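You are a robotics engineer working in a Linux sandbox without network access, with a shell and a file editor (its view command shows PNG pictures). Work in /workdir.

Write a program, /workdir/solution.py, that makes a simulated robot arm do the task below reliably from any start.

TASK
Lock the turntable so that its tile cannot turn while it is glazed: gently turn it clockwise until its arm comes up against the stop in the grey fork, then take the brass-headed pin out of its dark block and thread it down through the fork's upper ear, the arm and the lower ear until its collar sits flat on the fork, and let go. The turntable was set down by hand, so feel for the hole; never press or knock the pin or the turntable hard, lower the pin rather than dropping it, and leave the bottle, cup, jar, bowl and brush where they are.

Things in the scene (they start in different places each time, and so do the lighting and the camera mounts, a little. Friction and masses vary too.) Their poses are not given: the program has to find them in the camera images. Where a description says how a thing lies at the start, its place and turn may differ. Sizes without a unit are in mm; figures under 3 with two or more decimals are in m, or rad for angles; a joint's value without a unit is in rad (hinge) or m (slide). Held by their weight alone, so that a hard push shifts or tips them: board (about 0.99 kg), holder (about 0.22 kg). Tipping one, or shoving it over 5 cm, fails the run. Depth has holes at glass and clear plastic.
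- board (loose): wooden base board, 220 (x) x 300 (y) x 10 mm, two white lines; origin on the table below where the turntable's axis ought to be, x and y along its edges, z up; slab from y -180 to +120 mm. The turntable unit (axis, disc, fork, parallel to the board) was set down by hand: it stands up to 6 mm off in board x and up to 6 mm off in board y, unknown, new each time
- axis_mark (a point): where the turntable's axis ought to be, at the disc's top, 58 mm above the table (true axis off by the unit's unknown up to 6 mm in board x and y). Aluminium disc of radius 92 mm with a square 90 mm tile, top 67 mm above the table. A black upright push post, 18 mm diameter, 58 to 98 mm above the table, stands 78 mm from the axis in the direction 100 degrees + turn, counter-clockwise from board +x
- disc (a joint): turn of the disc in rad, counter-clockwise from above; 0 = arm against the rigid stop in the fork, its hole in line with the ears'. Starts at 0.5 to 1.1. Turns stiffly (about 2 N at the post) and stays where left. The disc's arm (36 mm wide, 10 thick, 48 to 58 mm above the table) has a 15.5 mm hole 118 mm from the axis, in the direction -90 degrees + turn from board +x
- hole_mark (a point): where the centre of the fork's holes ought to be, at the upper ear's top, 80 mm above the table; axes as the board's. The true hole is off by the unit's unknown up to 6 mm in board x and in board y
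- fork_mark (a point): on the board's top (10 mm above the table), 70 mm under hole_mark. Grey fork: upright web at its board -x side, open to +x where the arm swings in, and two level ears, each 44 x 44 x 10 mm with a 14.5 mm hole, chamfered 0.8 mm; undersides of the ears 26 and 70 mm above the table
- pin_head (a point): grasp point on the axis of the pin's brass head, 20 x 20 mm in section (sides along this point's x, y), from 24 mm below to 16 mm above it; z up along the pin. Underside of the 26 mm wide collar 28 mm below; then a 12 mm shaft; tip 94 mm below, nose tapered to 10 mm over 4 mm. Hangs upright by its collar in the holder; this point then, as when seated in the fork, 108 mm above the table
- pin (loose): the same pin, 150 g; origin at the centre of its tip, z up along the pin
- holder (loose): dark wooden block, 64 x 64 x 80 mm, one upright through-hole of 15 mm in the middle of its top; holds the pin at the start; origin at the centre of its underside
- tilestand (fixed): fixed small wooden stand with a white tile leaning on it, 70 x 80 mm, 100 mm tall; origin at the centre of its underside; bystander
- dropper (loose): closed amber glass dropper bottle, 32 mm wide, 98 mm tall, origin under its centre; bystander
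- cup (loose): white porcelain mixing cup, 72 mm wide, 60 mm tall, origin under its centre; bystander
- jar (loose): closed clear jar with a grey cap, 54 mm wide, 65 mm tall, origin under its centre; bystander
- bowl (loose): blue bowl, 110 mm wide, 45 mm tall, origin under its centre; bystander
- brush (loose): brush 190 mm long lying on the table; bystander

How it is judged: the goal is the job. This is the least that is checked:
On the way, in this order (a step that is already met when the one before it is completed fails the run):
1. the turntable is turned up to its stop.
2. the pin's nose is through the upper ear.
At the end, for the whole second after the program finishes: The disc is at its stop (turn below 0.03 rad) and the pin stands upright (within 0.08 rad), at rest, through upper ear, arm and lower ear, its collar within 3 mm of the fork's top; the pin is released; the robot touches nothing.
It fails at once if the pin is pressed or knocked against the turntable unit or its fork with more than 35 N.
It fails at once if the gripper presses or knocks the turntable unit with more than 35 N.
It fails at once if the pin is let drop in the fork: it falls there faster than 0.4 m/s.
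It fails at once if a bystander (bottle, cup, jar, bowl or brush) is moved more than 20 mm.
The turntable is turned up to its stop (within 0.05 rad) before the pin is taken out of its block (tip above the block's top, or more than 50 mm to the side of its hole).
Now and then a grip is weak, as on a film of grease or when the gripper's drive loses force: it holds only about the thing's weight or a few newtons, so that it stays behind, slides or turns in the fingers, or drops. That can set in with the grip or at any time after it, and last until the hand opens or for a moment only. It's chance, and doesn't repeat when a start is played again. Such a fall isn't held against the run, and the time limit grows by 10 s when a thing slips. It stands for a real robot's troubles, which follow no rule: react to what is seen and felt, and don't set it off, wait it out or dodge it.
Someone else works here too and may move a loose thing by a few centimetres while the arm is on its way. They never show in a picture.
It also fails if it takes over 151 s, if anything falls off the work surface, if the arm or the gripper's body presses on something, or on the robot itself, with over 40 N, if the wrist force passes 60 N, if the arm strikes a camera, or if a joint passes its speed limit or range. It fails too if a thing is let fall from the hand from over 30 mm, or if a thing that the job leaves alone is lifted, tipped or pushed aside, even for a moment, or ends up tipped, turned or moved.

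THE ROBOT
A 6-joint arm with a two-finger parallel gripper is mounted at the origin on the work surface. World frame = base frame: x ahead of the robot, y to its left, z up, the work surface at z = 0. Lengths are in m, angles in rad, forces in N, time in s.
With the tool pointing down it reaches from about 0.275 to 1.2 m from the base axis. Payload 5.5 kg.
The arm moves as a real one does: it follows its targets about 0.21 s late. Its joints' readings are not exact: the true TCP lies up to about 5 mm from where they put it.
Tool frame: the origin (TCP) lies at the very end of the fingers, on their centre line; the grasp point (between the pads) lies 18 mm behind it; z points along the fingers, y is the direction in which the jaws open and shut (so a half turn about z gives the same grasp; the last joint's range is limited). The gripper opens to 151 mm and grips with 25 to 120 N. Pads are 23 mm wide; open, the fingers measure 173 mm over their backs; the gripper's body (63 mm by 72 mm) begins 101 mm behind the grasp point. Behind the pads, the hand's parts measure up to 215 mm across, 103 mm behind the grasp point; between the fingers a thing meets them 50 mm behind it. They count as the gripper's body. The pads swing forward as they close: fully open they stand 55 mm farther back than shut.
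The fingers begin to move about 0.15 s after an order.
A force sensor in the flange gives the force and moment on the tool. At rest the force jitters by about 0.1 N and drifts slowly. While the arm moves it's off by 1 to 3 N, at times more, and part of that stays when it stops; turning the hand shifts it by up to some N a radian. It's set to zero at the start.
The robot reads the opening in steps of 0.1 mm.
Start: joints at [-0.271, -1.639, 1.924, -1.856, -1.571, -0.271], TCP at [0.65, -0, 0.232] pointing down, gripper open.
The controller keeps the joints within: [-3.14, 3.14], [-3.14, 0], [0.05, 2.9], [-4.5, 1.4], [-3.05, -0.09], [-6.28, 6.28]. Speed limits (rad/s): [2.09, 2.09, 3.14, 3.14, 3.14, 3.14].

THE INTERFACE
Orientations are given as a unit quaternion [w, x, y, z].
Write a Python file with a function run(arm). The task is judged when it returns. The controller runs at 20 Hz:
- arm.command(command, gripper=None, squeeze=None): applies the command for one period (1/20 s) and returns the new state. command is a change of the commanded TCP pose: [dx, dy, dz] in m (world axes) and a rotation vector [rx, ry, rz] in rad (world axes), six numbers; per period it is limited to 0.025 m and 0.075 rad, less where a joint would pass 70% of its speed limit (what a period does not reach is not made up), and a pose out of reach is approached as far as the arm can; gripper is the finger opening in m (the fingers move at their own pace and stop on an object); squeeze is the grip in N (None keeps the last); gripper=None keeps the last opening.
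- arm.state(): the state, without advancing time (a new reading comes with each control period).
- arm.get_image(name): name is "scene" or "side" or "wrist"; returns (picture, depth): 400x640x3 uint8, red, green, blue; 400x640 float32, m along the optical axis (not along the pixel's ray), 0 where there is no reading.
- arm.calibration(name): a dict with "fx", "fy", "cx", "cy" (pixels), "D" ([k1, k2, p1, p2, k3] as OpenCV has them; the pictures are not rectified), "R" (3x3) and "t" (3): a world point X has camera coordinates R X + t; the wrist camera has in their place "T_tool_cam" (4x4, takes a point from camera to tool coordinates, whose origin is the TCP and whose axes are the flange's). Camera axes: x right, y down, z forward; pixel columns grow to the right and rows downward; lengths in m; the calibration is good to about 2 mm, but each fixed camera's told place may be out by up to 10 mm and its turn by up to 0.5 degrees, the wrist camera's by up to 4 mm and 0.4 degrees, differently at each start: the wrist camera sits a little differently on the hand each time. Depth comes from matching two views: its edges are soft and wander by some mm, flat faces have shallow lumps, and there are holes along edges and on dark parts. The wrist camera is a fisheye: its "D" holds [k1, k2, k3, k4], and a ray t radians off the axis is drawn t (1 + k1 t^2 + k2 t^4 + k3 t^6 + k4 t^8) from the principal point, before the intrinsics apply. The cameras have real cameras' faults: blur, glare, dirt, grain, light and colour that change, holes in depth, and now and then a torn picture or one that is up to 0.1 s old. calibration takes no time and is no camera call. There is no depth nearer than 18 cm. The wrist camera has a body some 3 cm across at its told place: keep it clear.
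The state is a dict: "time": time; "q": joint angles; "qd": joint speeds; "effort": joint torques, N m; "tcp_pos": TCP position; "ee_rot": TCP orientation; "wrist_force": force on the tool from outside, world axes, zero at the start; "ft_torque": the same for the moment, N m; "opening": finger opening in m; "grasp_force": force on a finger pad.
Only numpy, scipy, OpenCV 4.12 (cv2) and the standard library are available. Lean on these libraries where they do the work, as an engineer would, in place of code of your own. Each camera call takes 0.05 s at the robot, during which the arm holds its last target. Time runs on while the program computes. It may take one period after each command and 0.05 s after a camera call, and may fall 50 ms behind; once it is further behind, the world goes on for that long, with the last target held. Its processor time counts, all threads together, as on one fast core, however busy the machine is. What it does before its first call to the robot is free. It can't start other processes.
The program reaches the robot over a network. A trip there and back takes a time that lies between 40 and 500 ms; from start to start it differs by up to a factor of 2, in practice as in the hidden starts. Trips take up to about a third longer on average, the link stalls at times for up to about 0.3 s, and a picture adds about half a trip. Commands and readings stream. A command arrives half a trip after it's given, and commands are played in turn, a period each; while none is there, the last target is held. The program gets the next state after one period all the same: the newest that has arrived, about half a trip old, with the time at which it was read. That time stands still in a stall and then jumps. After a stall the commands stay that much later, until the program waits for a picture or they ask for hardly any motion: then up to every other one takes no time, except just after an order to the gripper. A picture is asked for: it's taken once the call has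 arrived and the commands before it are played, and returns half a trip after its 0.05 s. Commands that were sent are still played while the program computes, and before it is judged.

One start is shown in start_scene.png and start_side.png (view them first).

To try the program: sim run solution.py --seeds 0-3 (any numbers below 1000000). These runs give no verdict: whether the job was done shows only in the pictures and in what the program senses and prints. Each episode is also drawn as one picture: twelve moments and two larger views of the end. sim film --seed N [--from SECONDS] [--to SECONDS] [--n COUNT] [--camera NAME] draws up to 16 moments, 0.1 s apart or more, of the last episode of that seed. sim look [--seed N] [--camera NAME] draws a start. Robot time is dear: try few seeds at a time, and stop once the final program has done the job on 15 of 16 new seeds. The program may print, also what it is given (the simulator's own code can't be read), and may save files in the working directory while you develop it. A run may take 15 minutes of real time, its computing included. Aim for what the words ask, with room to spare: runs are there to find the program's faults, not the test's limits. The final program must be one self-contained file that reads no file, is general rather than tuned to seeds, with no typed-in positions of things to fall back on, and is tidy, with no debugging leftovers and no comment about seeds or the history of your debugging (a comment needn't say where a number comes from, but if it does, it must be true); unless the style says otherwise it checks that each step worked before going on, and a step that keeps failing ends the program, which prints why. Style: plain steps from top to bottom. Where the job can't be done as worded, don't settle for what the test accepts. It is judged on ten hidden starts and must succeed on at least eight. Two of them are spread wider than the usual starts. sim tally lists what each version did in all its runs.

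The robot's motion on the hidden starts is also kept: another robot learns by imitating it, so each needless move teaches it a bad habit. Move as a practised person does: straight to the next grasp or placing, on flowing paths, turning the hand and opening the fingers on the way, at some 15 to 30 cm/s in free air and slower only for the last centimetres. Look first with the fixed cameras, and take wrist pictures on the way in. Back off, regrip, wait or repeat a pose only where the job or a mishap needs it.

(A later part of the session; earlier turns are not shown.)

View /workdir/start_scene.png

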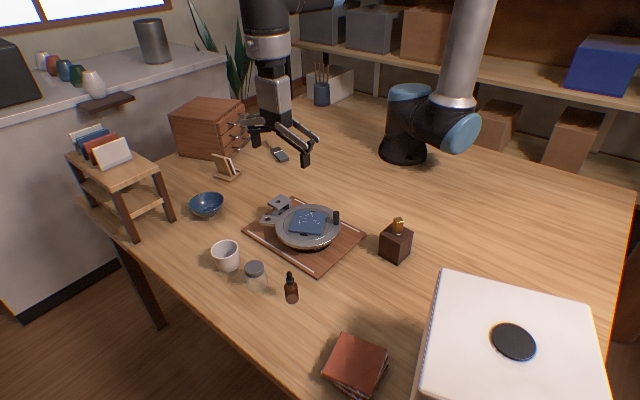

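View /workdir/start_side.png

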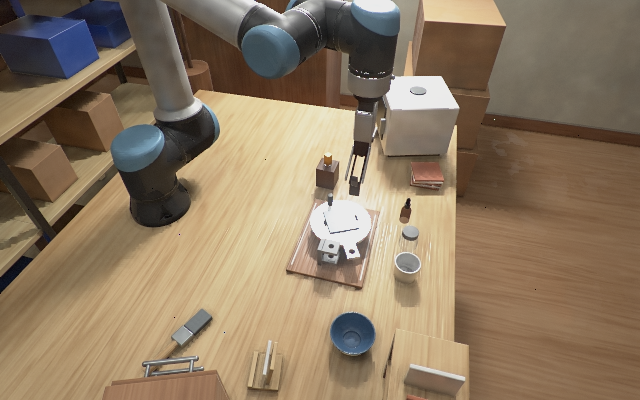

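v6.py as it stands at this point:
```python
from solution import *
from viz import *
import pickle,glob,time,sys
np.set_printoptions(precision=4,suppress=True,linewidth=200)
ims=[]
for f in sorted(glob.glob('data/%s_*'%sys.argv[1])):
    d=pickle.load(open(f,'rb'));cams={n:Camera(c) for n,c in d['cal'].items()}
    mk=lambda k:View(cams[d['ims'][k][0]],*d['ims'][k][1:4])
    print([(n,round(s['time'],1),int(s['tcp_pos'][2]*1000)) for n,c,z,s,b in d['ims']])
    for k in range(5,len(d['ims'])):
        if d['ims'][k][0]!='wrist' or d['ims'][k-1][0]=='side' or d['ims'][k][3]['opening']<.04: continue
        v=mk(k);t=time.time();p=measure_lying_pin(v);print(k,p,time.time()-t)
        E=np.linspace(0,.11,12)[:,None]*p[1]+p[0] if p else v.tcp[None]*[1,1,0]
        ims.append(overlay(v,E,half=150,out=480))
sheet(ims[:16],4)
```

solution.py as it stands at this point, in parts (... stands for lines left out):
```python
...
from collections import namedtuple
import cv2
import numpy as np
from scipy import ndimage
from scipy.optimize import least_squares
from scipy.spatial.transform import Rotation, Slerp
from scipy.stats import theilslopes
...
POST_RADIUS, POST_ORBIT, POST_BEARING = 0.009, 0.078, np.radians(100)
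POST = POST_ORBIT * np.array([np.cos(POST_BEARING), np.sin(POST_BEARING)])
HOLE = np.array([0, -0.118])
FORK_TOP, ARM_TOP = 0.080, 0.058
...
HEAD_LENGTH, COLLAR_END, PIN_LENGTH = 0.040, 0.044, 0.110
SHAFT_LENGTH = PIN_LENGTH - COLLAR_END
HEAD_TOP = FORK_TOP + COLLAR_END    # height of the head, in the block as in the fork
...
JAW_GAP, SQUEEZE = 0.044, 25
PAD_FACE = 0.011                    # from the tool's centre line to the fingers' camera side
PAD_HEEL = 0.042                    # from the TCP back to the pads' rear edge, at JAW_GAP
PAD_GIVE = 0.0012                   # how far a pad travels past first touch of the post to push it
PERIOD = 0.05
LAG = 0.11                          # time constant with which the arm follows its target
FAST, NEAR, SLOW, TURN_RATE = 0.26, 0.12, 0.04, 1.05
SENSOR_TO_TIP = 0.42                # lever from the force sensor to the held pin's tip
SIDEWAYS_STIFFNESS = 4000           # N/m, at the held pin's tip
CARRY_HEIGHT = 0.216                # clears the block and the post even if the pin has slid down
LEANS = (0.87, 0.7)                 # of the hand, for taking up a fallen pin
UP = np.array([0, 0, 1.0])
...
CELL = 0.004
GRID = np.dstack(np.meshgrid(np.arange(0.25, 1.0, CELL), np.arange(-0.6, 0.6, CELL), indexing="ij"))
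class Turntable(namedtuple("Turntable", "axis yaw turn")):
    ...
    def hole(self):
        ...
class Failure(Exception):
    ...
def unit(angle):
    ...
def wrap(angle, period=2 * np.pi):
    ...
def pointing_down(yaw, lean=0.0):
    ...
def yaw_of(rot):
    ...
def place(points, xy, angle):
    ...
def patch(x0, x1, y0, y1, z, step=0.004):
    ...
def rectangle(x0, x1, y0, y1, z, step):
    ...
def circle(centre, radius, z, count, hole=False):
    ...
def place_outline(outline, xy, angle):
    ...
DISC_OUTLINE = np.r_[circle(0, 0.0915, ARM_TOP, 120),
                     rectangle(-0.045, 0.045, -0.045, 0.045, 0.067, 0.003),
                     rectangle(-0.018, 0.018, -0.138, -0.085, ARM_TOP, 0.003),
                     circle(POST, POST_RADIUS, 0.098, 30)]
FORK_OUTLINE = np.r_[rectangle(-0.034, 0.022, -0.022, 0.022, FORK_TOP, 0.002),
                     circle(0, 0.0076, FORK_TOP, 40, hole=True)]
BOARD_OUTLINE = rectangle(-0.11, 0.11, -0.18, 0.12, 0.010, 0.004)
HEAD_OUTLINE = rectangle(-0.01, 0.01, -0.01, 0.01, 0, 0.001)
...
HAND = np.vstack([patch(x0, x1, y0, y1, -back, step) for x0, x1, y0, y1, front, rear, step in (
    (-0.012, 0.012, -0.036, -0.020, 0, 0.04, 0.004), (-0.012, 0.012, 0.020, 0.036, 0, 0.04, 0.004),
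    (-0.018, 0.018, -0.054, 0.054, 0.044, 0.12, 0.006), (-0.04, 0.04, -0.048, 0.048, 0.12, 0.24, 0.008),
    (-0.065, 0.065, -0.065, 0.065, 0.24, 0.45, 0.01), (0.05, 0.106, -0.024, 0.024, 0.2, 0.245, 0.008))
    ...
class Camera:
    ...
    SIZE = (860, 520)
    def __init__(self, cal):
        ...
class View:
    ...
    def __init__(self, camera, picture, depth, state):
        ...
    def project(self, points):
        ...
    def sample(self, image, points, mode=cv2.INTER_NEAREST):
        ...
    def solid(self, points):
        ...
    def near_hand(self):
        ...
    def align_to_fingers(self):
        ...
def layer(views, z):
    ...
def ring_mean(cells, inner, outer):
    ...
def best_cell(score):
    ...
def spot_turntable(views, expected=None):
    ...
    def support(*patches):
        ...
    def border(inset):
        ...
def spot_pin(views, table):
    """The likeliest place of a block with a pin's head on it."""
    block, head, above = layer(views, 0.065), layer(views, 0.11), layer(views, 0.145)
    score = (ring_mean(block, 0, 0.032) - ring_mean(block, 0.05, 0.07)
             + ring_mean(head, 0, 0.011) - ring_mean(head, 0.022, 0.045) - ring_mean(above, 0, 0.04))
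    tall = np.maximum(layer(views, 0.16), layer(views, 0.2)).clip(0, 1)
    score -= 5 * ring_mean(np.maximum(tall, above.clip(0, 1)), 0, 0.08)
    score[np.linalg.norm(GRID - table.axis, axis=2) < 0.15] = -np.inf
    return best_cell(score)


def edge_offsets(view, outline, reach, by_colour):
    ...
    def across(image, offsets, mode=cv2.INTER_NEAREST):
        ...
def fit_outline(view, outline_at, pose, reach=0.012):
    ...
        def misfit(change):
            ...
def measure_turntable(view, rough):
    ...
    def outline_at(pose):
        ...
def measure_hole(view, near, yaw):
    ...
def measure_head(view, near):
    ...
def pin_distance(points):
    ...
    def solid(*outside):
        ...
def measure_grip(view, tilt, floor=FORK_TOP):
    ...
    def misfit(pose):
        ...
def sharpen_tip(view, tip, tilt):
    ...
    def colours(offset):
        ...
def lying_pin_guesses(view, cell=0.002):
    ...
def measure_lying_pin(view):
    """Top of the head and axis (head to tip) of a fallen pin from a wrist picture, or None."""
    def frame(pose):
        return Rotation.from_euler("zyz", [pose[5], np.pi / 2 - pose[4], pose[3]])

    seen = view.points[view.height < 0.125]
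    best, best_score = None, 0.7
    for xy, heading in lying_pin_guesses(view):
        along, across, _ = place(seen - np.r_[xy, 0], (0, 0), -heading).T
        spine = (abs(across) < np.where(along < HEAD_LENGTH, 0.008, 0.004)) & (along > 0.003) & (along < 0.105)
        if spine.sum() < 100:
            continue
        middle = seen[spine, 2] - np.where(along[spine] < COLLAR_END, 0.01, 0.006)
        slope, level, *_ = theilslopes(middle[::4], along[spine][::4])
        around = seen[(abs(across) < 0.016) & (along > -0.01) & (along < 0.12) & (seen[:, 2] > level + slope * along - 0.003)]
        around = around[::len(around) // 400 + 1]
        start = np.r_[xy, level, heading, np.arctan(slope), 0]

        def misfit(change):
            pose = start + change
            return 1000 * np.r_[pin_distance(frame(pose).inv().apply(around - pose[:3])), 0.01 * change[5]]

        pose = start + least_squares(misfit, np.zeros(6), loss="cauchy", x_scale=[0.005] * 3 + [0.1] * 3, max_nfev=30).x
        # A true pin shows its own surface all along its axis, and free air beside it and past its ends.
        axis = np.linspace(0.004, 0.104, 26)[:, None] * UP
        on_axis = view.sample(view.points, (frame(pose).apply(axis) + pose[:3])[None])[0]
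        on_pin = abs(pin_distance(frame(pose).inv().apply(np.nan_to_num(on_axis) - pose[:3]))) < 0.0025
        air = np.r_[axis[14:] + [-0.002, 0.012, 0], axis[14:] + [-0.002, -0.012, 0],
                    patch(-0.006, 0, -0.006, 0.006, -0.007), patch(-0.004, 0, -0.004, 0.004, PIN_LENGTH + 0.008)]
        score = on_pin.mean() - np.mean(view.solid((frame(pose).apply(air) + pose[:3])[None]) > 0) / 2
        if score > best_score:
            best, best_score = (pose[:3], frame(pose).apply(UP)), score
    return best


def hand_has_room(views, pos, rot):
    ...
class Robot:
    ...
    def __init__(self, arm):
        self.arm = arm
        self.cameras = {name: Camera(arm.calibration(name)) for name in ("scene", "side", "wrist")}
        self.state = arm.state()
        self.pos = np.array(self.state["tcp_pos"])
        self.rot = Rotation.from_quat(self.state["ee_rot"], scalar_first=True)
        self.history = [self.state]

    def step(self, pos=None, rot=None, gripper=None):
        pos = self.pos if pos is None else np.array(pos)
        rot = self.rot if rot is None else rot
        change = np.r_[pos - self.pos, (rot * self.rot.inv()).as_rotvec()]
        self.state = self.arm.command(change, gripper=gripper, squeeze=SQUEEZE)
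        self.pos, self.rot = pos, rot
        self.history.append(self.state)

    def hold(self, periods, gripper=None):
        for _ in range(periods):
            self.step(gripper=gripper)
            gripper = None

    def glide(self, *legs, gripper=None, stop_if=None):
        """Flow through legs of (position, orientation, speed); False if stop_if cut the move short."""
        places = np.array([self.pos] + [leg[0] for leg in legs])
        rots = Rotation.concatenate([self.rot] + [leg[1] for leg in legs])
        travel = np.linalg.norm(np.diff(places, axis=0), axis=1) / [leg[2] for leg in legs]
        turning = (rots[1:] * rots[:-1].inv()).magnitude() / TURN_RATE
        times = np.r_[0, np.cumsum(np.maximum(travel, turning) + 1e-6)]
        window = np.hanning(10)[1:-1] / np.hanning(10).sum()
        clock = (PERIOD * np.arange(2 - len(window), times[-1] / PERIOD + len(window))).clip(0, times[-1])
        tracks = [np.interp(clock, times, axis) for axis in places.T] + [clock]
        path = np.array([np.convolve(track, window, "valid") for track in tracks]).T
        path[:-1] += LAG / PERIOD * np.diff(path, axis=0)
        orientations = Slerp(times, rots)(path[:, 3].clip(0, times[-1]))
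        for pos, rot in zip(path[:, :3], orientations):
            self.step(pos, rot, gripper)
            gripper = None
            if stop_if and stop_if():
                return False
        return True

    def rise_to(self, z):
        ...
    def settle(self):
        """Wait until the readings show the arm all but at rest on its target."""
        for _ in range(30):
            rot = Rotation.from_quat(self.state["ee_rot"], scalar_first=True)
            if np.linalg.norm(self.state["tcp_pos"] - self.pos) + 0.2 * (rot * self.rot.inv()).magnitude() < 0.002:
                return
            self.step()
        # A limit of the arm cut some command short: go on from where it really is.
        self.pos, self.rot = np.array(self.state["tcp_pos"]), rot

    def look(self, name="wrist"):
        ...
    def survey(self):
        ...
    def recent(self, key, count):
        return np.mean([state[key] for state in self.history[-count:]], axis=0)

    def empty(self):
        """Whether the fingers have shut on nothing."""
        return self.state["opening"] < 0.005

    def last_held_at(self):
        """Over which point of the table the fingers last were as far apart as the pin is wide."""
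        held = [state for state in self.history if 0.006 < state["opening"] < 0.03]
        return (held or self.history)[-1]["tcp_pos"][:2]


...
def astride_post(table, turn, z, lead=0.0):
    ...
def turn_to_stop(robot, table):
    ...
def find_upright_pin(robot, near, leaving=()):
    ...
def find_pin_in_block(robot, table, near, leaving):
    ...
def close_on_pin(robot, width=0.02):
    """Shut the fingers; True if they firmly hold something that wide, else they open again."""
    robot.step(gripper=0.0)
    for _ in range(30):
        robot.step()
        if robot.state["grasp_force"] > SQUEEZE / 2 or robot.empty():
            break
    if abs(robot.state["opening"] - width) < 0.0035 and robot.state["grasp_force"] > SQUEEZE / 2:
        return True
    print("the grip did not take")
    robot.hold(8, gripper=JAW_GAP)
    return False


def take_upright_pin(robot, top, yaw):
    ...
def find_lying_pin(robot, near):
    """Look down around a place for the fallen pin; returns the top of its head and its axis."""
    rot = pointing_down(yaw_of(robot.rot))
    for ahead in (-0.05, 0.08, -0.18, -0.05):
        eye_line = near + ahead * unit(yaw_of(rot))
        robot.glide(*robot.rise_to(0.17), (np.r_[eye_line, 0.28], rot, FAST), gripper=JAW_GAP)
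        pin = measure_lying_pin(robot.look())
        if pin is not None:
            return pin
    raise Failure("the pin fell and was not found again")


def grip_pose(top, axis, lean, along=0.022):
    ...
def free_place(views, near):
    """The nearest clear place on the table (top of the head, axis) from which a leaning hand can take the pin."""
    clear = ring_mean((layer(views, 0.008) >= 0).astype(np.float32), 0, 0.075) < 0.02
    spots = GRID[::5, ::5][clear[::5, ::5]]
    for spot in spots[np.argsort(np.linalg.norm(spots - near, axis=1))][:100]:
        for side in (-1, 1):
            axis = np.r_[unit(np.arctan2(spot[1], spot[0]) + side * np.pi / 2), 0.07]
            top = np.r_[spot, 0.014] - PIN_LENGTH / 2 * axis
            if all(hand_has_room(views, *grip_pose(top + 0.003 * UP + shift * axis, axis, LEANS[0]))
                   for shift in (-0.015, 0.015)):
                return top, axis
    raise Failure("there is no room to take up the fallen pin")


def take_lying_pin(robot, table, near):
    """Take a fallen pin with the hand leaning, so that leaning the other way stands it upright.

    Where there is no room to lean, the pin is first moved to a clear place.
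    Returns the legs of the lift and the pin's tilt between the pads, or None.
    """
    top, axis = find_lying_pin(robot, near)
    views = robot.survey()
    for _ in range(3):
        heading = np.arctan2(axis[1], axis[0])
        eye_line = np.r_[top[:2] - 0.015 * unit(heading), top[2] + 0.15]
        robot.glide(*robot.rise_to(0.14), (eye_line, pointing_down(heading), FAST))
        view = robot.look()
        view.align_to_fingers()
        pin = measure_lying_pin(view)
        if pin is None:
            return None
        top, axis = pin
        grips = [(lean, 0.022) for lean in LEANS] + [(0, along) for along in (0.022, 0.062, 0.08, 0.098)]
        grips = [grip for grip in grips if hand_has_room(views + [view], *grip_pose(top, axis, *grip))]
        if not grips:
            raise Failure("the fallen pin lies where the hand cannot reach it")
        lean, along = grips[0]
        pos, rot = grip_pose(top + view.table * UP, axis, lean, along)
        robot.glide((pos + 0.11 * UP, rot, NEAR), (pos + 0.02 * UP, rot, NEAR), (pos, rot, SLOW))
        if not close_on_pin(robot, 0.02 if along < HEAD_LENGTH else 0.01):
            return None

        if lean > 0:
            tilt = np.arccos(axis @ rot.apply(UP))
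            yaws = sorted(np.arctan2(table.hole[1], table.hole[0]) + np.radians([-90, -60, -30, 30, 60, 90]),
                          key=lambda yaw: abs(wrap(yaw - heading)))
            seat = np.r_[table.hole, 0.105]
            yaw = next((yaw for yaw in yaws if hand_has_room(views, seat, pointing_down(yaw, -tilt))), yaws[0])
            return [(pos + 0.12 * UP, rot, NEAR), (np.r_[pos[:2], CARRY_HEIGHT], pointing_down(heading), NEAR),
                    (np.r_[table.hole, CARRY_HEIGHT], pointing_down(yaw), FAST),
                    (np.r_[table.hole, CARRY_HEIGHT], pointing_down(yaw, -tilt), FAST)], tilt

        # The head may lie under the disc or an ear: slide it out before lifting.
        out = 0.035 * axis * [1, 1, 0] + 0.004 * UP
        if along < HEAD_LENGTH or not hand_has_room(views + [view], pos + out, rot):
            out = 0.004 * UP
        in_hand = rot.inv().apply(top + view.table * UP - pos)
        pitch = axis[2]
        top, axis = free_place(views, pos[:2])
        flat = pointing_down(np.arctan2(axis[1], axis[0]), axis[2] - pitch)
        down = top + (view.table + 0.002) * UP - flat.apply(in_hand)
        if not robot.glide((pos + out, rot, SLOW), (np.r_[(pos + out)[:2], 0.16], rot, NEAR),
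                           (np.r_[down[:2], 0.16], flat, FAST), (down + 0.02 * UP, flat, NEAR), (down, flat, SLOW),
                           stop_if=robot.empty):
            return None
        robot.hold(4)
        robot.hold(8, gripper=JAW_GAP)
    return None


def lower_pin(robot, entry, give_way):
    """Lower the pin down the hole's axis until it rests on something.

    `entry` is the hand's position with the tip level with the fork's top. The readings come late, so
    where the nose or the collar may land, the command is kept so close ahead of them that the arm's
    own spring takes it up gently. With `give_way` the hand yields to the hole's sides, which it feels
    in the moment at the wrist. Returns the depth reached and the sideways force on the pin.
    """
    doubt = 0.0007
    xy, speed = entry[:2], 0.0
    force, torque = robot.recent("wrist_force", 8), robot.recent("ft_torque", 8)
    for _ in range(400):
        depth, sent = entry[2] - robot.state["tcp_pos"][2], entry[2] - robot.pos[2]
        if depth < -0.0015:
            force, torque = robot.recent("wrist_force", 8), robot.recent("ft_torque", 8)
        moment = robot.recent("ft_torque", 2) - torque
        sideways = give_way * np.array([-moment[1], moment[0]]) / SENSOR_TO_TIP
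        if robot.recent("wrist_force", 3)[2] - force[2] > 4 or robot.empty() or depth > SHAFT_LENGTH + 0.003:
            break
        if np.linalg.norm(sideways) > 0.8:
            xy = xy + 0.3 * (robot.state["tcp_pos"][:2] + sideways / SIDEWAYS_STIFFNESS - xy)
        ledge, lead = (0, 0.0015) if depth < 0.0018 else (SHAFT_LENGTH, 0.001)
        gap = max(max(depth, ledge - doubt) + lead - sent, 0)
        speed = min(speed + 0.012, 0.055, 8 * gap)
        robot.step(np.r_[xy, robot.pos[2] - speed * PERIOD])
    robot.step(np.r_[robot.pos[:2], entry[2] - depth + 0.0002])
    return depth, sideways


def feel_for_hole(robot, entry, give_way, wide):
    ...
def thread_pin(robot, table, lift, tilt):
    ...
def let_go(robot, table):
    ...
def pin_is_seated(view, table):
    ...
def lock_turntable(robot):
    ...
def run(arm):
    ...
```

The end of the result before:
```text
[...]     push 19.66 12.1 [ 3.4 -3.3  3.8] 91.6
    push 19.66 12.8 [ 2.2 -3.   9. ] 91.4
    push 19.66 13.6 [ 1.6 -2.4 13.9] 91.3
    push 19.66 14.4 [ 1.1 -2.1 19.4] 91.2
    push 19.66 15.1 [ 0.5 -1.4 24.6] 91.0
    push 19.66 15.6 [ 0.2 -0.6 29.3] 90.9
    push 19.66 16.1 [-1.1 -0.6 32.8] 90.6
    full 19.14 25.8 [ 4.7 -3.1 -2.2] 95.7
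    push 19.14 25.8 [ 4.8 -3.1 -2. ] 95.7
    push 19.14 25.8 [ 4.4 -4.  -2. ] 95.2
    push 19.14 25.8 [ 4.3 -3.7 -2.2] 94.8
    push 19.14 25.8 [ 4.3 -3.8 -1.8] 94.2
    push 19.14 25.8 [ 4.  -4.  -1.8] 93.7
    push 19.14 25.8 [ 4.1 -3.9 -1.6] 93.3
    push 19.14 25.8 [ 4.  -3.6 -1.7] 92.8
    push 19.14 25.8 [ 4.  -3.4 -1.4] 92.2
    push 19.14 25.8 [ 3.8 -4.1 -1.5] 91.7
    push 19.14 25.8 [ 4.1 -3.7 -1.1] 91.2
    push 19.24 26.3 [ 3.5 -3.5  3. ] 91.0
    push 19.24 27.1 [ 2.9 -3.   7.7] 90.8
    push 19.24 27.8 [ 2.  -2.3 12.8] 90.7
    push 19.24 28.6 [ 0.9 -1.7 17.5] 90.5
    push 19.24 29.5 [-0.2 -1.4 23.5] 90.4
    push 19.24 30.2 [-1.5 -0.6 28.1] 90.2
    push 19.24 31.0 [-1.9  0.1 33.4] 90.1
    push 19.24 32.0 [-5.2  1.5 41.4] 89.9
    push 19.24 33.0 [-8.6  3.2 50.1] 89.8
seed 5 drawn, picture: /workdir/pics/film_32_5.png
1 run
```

```bash
cd /workdir; python3 - <<'E'
s=open('solution.py').read()
def rep(a,b):
    global s
    assert s.count(a)==1,a
    s=s.replace(a,b)
rep('''        places = np.array([self.pos]''','''        legs = list(self.unwound(legs))
        places = np.array([self.pos]''')
rep('''    def glide(self''','''    def unwound(self, legs):
        """The legs, with any big turn taken the long way round if the short way nears the last joint's limit."""
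        joint, pos, rot = self.state["q"][5], self.pos, self.rot
        for leg in legs:
            turn = wrap(yaw_of(leg[1]) - yaw_of(rot))
            if abs(turn) > 1 and abs(joint - turn) > max(4.2, abs(joint)):
                turn -= 2 * np.pi * np.sign(turn)
                for part in (1 / 3, 2 / 3):
                    yield pos + part * (leg[0] - pos), Rotation.from_euler("z", part * turn) * rot, leg[2]
            yield leg
            joint, pos, rot = joint - turn, leg[0], leg[1]

    def glide(self''')
rep('''        self.history = [self.state]
''','''        self.history = [self.state]
        self.periods_still = np.inf
''')
rep('''        self.pos, self.rot = pos, rot
        self.history''','''        self.periods_still = 0 if abs(change).max() > 1e-6 else self.periods_still + 1
        self.pos, self.rot = pos, rot
        self.history''')
rep('''            if np.linalg.norm(self.state["tcp_pos"] - self.pos) + 0.2 * (rot * self.rot.inv()).magnitude() < 0.002:
''','''            behind = np.linalg.norm(self.state["tcp_pos"] - self.pos) + 0.2 * (rot * self.rot.inv()).magnitude()
            if behind < 0.002 and self.periods_still >= 4:
''')
rep('''        eye_line = near + ahead * unit(yaw_of(rot))
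''','''        eye_line = near + ahead * unit(yaw_of(rot))
        eye_line *= max(1, 0.34 / np.linalg.norm(eye_line))
''')
rep('''    spots = GRID[::5, ::5][clear[::5, ::5]]
''','''    clear &= abs(np.linalg.norm(GRID, axis=2) - 0.63) < 0.2
    spots = GRID[::5, ::5][clear[::5, ::5]]
''')
rep('''        robot.glide((pos + 0.11 * UP, rot, NEAR), (pos + 0.02''','''        robot.glide((pos + 0.11 * UP, rot, NEAR))
        robot.settle()
        robot.glide((pos + 0.11 * UP, rot, NEAR), (pos + 0.02''')
rep('best, best_score = None, 0.7','best, best_score = None, 0.65')
rep('''free air beside it and past its ends.''','''free air beside and past its shaft.''')
rep('''                    patch(-0.006, 0, -0.006, 0.006, -0.007), patch(-0.004, 0, -0.004, 0.004, PIN_LENGTH + 0.008)]''','''                    patch(-0.004, 0, -0.004, 0.004, PIN_LENGTH + 0.012)]''')
rep('''pose[:3])[None]) > 0) / 2''','''pose[:3])[None]) > 0)''')
rep('''    xy, speed = entry[:2], 0.0
''','''    xy, speed, weakened = entry[:2], 0.0, False
''')
rep('''        if robot.recent("wrist_force", 3)[2] - force[2] > 4 or robot.empty() or depth > SHAFT_LENGTH + 0.003:
            break
''','''        if robot.recent("wrist_force", 3)[2] - force[2] > 4 or robot.empty() or depth > SHAFT_LENGTH + 0.003:
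            break
        # A grip that faltered and is firm again may hold the pin at another height.
        if weakened and robot.grips_firmly():
            break
        weakened = not robot.grips_firmly()
''')
rep('''    def last_held_at''','''    def grips_firmly(self):
        return self.state["grasp_force"] > SQUEEZE / 2

    def last_held_at''')
rep('''        if robot.state["grasp_force"] > SQUEEZE / 2 or robot.empty():''','''        if robot.grips_firmly() or robot.empty():''')
rep('''< 0.0035 and robot.state["grasp_force"] > SQUEEZE / 2:''','''< 0.0035 and robot.grips_firmly():''')
rep('''    return best_cell(score)


def edge_offsets''','''    return best_cell(score), score.max()


def edge_offsets''')
open('solution.py','w').write(s)
E
cat > v8.py <<'E'
from solution import *
import solution,pickle,glob
np.set_printoptions(precision=3,suppress=True,linewidth=200)
bc=solution.best_cell
def spy(s):
    global S;S=s.copy();return bc(s)
solution.best_cell=spy;seen=set()
for f in sorted(glob.glob('data/*')):
    d=pickle.load(open(f,'rb'))
    if 'ims' in d:
        cams={n:Camera(c) for n,c in d['cal'].items()};V=[View(cams[i[0]],*i[1:4]) for i in d['ims'][:4]]
    else: V=[View(Camera(d['cal_'+n]),*d[n],d['state']) for n in ('scene','side','wrist')]
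    T=spot_turntable(V[:3]);key=tuple((T.axis*50).round())
    if key in seen and len(V)==3: continue
    seen.add(key);o=[]
    for W in (V[:3],V,V[:1],V[1:2]):
        p,m=spot_pin(W,T);S[np.linalg.norm(GRID-p,axis=2)<.08]=-9;o+=[p,round(float(m),2),'2nd',round(float(S.max()),2),'|']
    print(f[5:8],*o,bc(S))
E
python3 v8.py; python3 v6.py c | grep -v scene;python3 v6.py e | grep -v scene
```

```text
a_1 [ 0.506 -0.38 ] 4.59 2nd 2.21 | [ 0.506 -0.38 ] 4.59 2nd 2.21 | [ 0.498 -0.388] 4.43 2nd 2.43 | [ 0.514 -0.368] 4.78 2nd 2.34 | [0.43  0.244]
a_1 [0.602 0.36 ] 4.41 2nd 1.95 | [0.602 0.36 ] 4.42 2nd 1.95 | [0.598 0.356] 4.42 2nd 2.22 | [ 0.586 -0.4  ] 2.13 2nd 2.0 | [0.79  0.172]
a_1 [0.414 0.38 ] 4.67 2nd 2.05 | [0.414 0.38 ] 4.67 2nd 2.05 | [0.406 0.368] 4.51 2nd 2.36 | [0.414 0.384] 3.92 2nd 2.23 | [ 0.578 -0.408]
b_1 [ 0.506 -0.38 ] 4.59 2nd 2.21 | [ 0.506 -0.38 ] 4.59 2nd 2.21 | [ 0.498 -0.388] 4.43 2nd 2.43 | [ 0.514 -0.368] 4.78 2nd 2.34 | [0.43  0.244]
b_1 [0.554 0.42 ] 3.67 2nd 2.1 | [0.562 0.424] 4.73 2nd 2.1 | [0.55  0.416] 3.3 2nd 2.33 | [ 0.582 -0.312] 2.31 2nd 1.93 | [0.766 0.208]
b_1 [ 0.534 -0.416] 4.43 2nd 1.88 | [ 0.534 -0.416] 4.43 2nd 1.88 | [ 0.534 -0.428] 4.55 2nd 2.22 | [ 0.53  -0.412] 4.69 2nd 2.41 | [0.734 0.172]
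b_1 [ 0.542 -0.384] 4.81 2nd 2.2 | [ 0.542 -0.384] 4.81 2nd 2.08 | [ 0.538 -0.396] 4.52 2nd 2.48 | [ 0.542 -0.384] 4.67 2nd 2.08 | [ 0.442 -0.252]
b_1 [0.442 0.276] 4.47 2nd 2.15 | [0.442 0.276] 4.54 2nd 2.15 | [0.446 0.264] 4.64 2nd 2.52 | [0.442 0.284] 4.65 2nd 2.34 | [0.774 0.156]
b_1 [ 0.546 -0.228] 4.98 2nd 2.22 | [ 0.546 -0.228] 4.98 2nd 2.22 | [ 0.542 -0.232] 4.67 2nd 2.27 | [ 0.546 -0.224] 4.77 2nd 2.4 | [0.474 0.46 ]
c_1 [0.534 0.456] 3.25 2nd 2.02 | [0.534 0.456] 3.25 2nd 2.02 | [0.534 0.456] 2.9 2nd 2.12 | [ 0.474 -0.348] 2.21 2nd 1.86 | [0.794 0.072]
c_1 [0.526 0.228] 4.58 2nd 2.08 | [0.53  0.232] 4.69 2nd 2.08 | [0.522 0.224] 4.52 2nd 2.24 | [0.522 0.244] 3.46 2nd 2.22 | [ 0.59  -0.304]
c_1 [0.41  0.348] 4.72 2nd 2.15 | [0.41  0.348] 4.73 2nd 2.15 | [0.402 0.34 ] 4.72 2nd 2.49 | [0.406 0.352] 4.13 2nd 2.28 | [ 0.578 -0.332]
d_1 [0.526 0.232] 4.45 2nd 2.11 | [0.53  0.232] 4.62 2nd 2.11 | [0.526 0.224] 4.66 2nd 2.35 | [0.522 0.24 ] 3.52 2nd 2.22 | [ 0.602 -0.308]
d_1 [0.41  0.348] 4.72 2nd 2.15 | [0.41  0.348] 4.73 2nd 2.15 | [0.402 0.34 ] 4.72 2nd 2.49 | [0.406 0.352] 4.13 2nd 2.28 | [ 0.578 -0.332]
d_1 [0.538 0.452] 3.17 2nd 2.1 | [0.538 0.452] 3.17 2nd 2.1 | [0.538 0.452] 2.86 2nd 2.37 | [0.798 0.112] 2.34 2nd 2.13 | [ 0.474 -0.348]
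e_1 [0.474 0.336] 4.46 2nd 1.95 | [0.474 0.336] 4.47 2nd 1.95 | [0.47  0.332] 4.6 2nd 2.22 | [0.478 0.348] 3.95 2nd 2.07 | [ 0.426 -0.172]
e_1 [0.434 0.408] 4.76 2nd 2.19 | [0.434 0.408] 4.93 2nd 2.19 | [0.434 0.4  ] 4.76 2nd 2.22 | [0.422 0.42 ] 4.4 2nd 2.33 | [ 0.53  -0.264]
e_1 [ 0.446 -0.248] 4.74 2nd 2.23 | [ 0.446 -0.248] 4.74 2nd 2.17 | [ 0.438 -0.248] 4.17 2nd 2.42 | [ 0.45  -0.248] 4.79 2nd 3.03 | [0.47  0.372]
e_1 [0.382 0.268] 4.68 2nd 1.89 | [0.386 0.268] 4.95 2nd 1.89 | [0.378 0.264] 4.52 2nd 2.26 | [0.386 0.272] 4.15 2nd 1.9 | [ 0.594 -0.36 ]
ex_ [0.414 0.38 ] 4.67 2nd 2.05 | [0.414 0.38 ] 4.67 2nd 2.05 | [0.406 0.368] 4.51 2nd 2.36 | [0.414 0.384] 3.92 2nd 2.23 | [ 0.578 -0.408]
ex_ [ 0.542 -0.384] 4.92 2nd 2.18 | [ 0.542 -0.384] 4.92 2nd 2.18 | [ 0.542 -0.392] 4.49 2nd 2.49 | [ 0.546 -0.388] 4.66 2nd 2.01 | [0.802 0.164]
f_1 [ 0.534 -0.412] 4.4 2nd 1.84 | [ 0.534 -0.412] 4.4 2nd 1.83 | [ 0.53  -0.432] 4.46 2nd 2.25 | [ 0.53  -0.412] 4.62 2nd 1.98 | [0.734 0.168]
5 (array([0.532 , 0.1944, 0.0209]), array([0.2102, 0.9761, 0.0559])) 0.5932762622833252
9 (array([0.5329, 0.185 , 0.0208]), array([0.1986, 0.9783, 0.059 ])) 0.6086084842681885
6 (array([ 0.6715, -0.1653,  0.0195]), array([0.7762, 0.6264, 0.0716])) 0.7342569828033447
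7 (array([ 0.6712, -0.1653,  0.0195]), array([0.778 , 0.624 , 0.0727])) 0.7587080001831055
8 (array([ 0.6712, -0.1655,  0.0197]), array([0.7629, 0.6429, 0.0688])) 0.7497758865356445
12 (array([ 0.6737, -0.1687,  0.0196]), array([0.778 , 0.6245, 0.0691])) 0.7014157772064209
5 (array([0.4193, 0.0714, 0.023 ]), array([ 0.2089,  0.963 , -0.17  ])) 0.6435897350311279
9 (array([0.4153, 0.0663, 0.0221]), array([ 0.1919,  0.969 , -0.1555])) 0.7386281490325928
5 (array([0.6143, 0.6615, 0.0819]), array([ 0.2639, -0.9531,  0.1481])) 0.8531622886657715
7 None 0.5836441516876221
5 (array([0.4704, 0.1958, 0.0246]), array([ 0.0385,  0.9836, -0.1762])) 0.6748766899108887
9 (array([0.4751, 0.1959, 0.0251]), array([ 0.0269,  0.9823, -0.1856])) 0.7016196250915527
10 (array([0.3149, 0.0715, 0.0099]), array([ 0.7607, -0.6457,  0.0657])) 0.5791490077972412
11 (array([0.3161, 0.0721, 0.0099]), array([ 0.7535, -0.6541,  0.0661])) 0.6372237205505371
15 (array([0.316 , 0.0717, 0.0097]), array([ 0.7591, -0.6472,  0.0698])) 0.6994483470916748
16 (array([0.315 , 0.0714, 0.0102]), array([ 0.7681, -0.6371,  0.0637])) 0.6188709735870361
20 (array([0.3157, 0.0719, 0.0095]), array([ 0.7565, -0.65  ,  0.0725])) 0.573911190032959
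21 (array([0.3154, 0.0721, 0.0099]), array([ 0.7588, -0.6484,  0.0612])) 0.6482884883880615
25 (array([0.3161, 0.072 , 0.0098]), array([ 0.7563, -0.6509,  0.0652])) 0.610572338104248
26 (array([0.3154, 0.072 , 0.01  ]), array([ 0.7594, -0.6477,  0.0615])) 0.6377913951873779
30 (array([0.3157, 0.0719, 0.0098]), array([ 0.7571, -0.65  ,  0.0663])) 0.6063005924224854
7 None 0.6837987899780273
```

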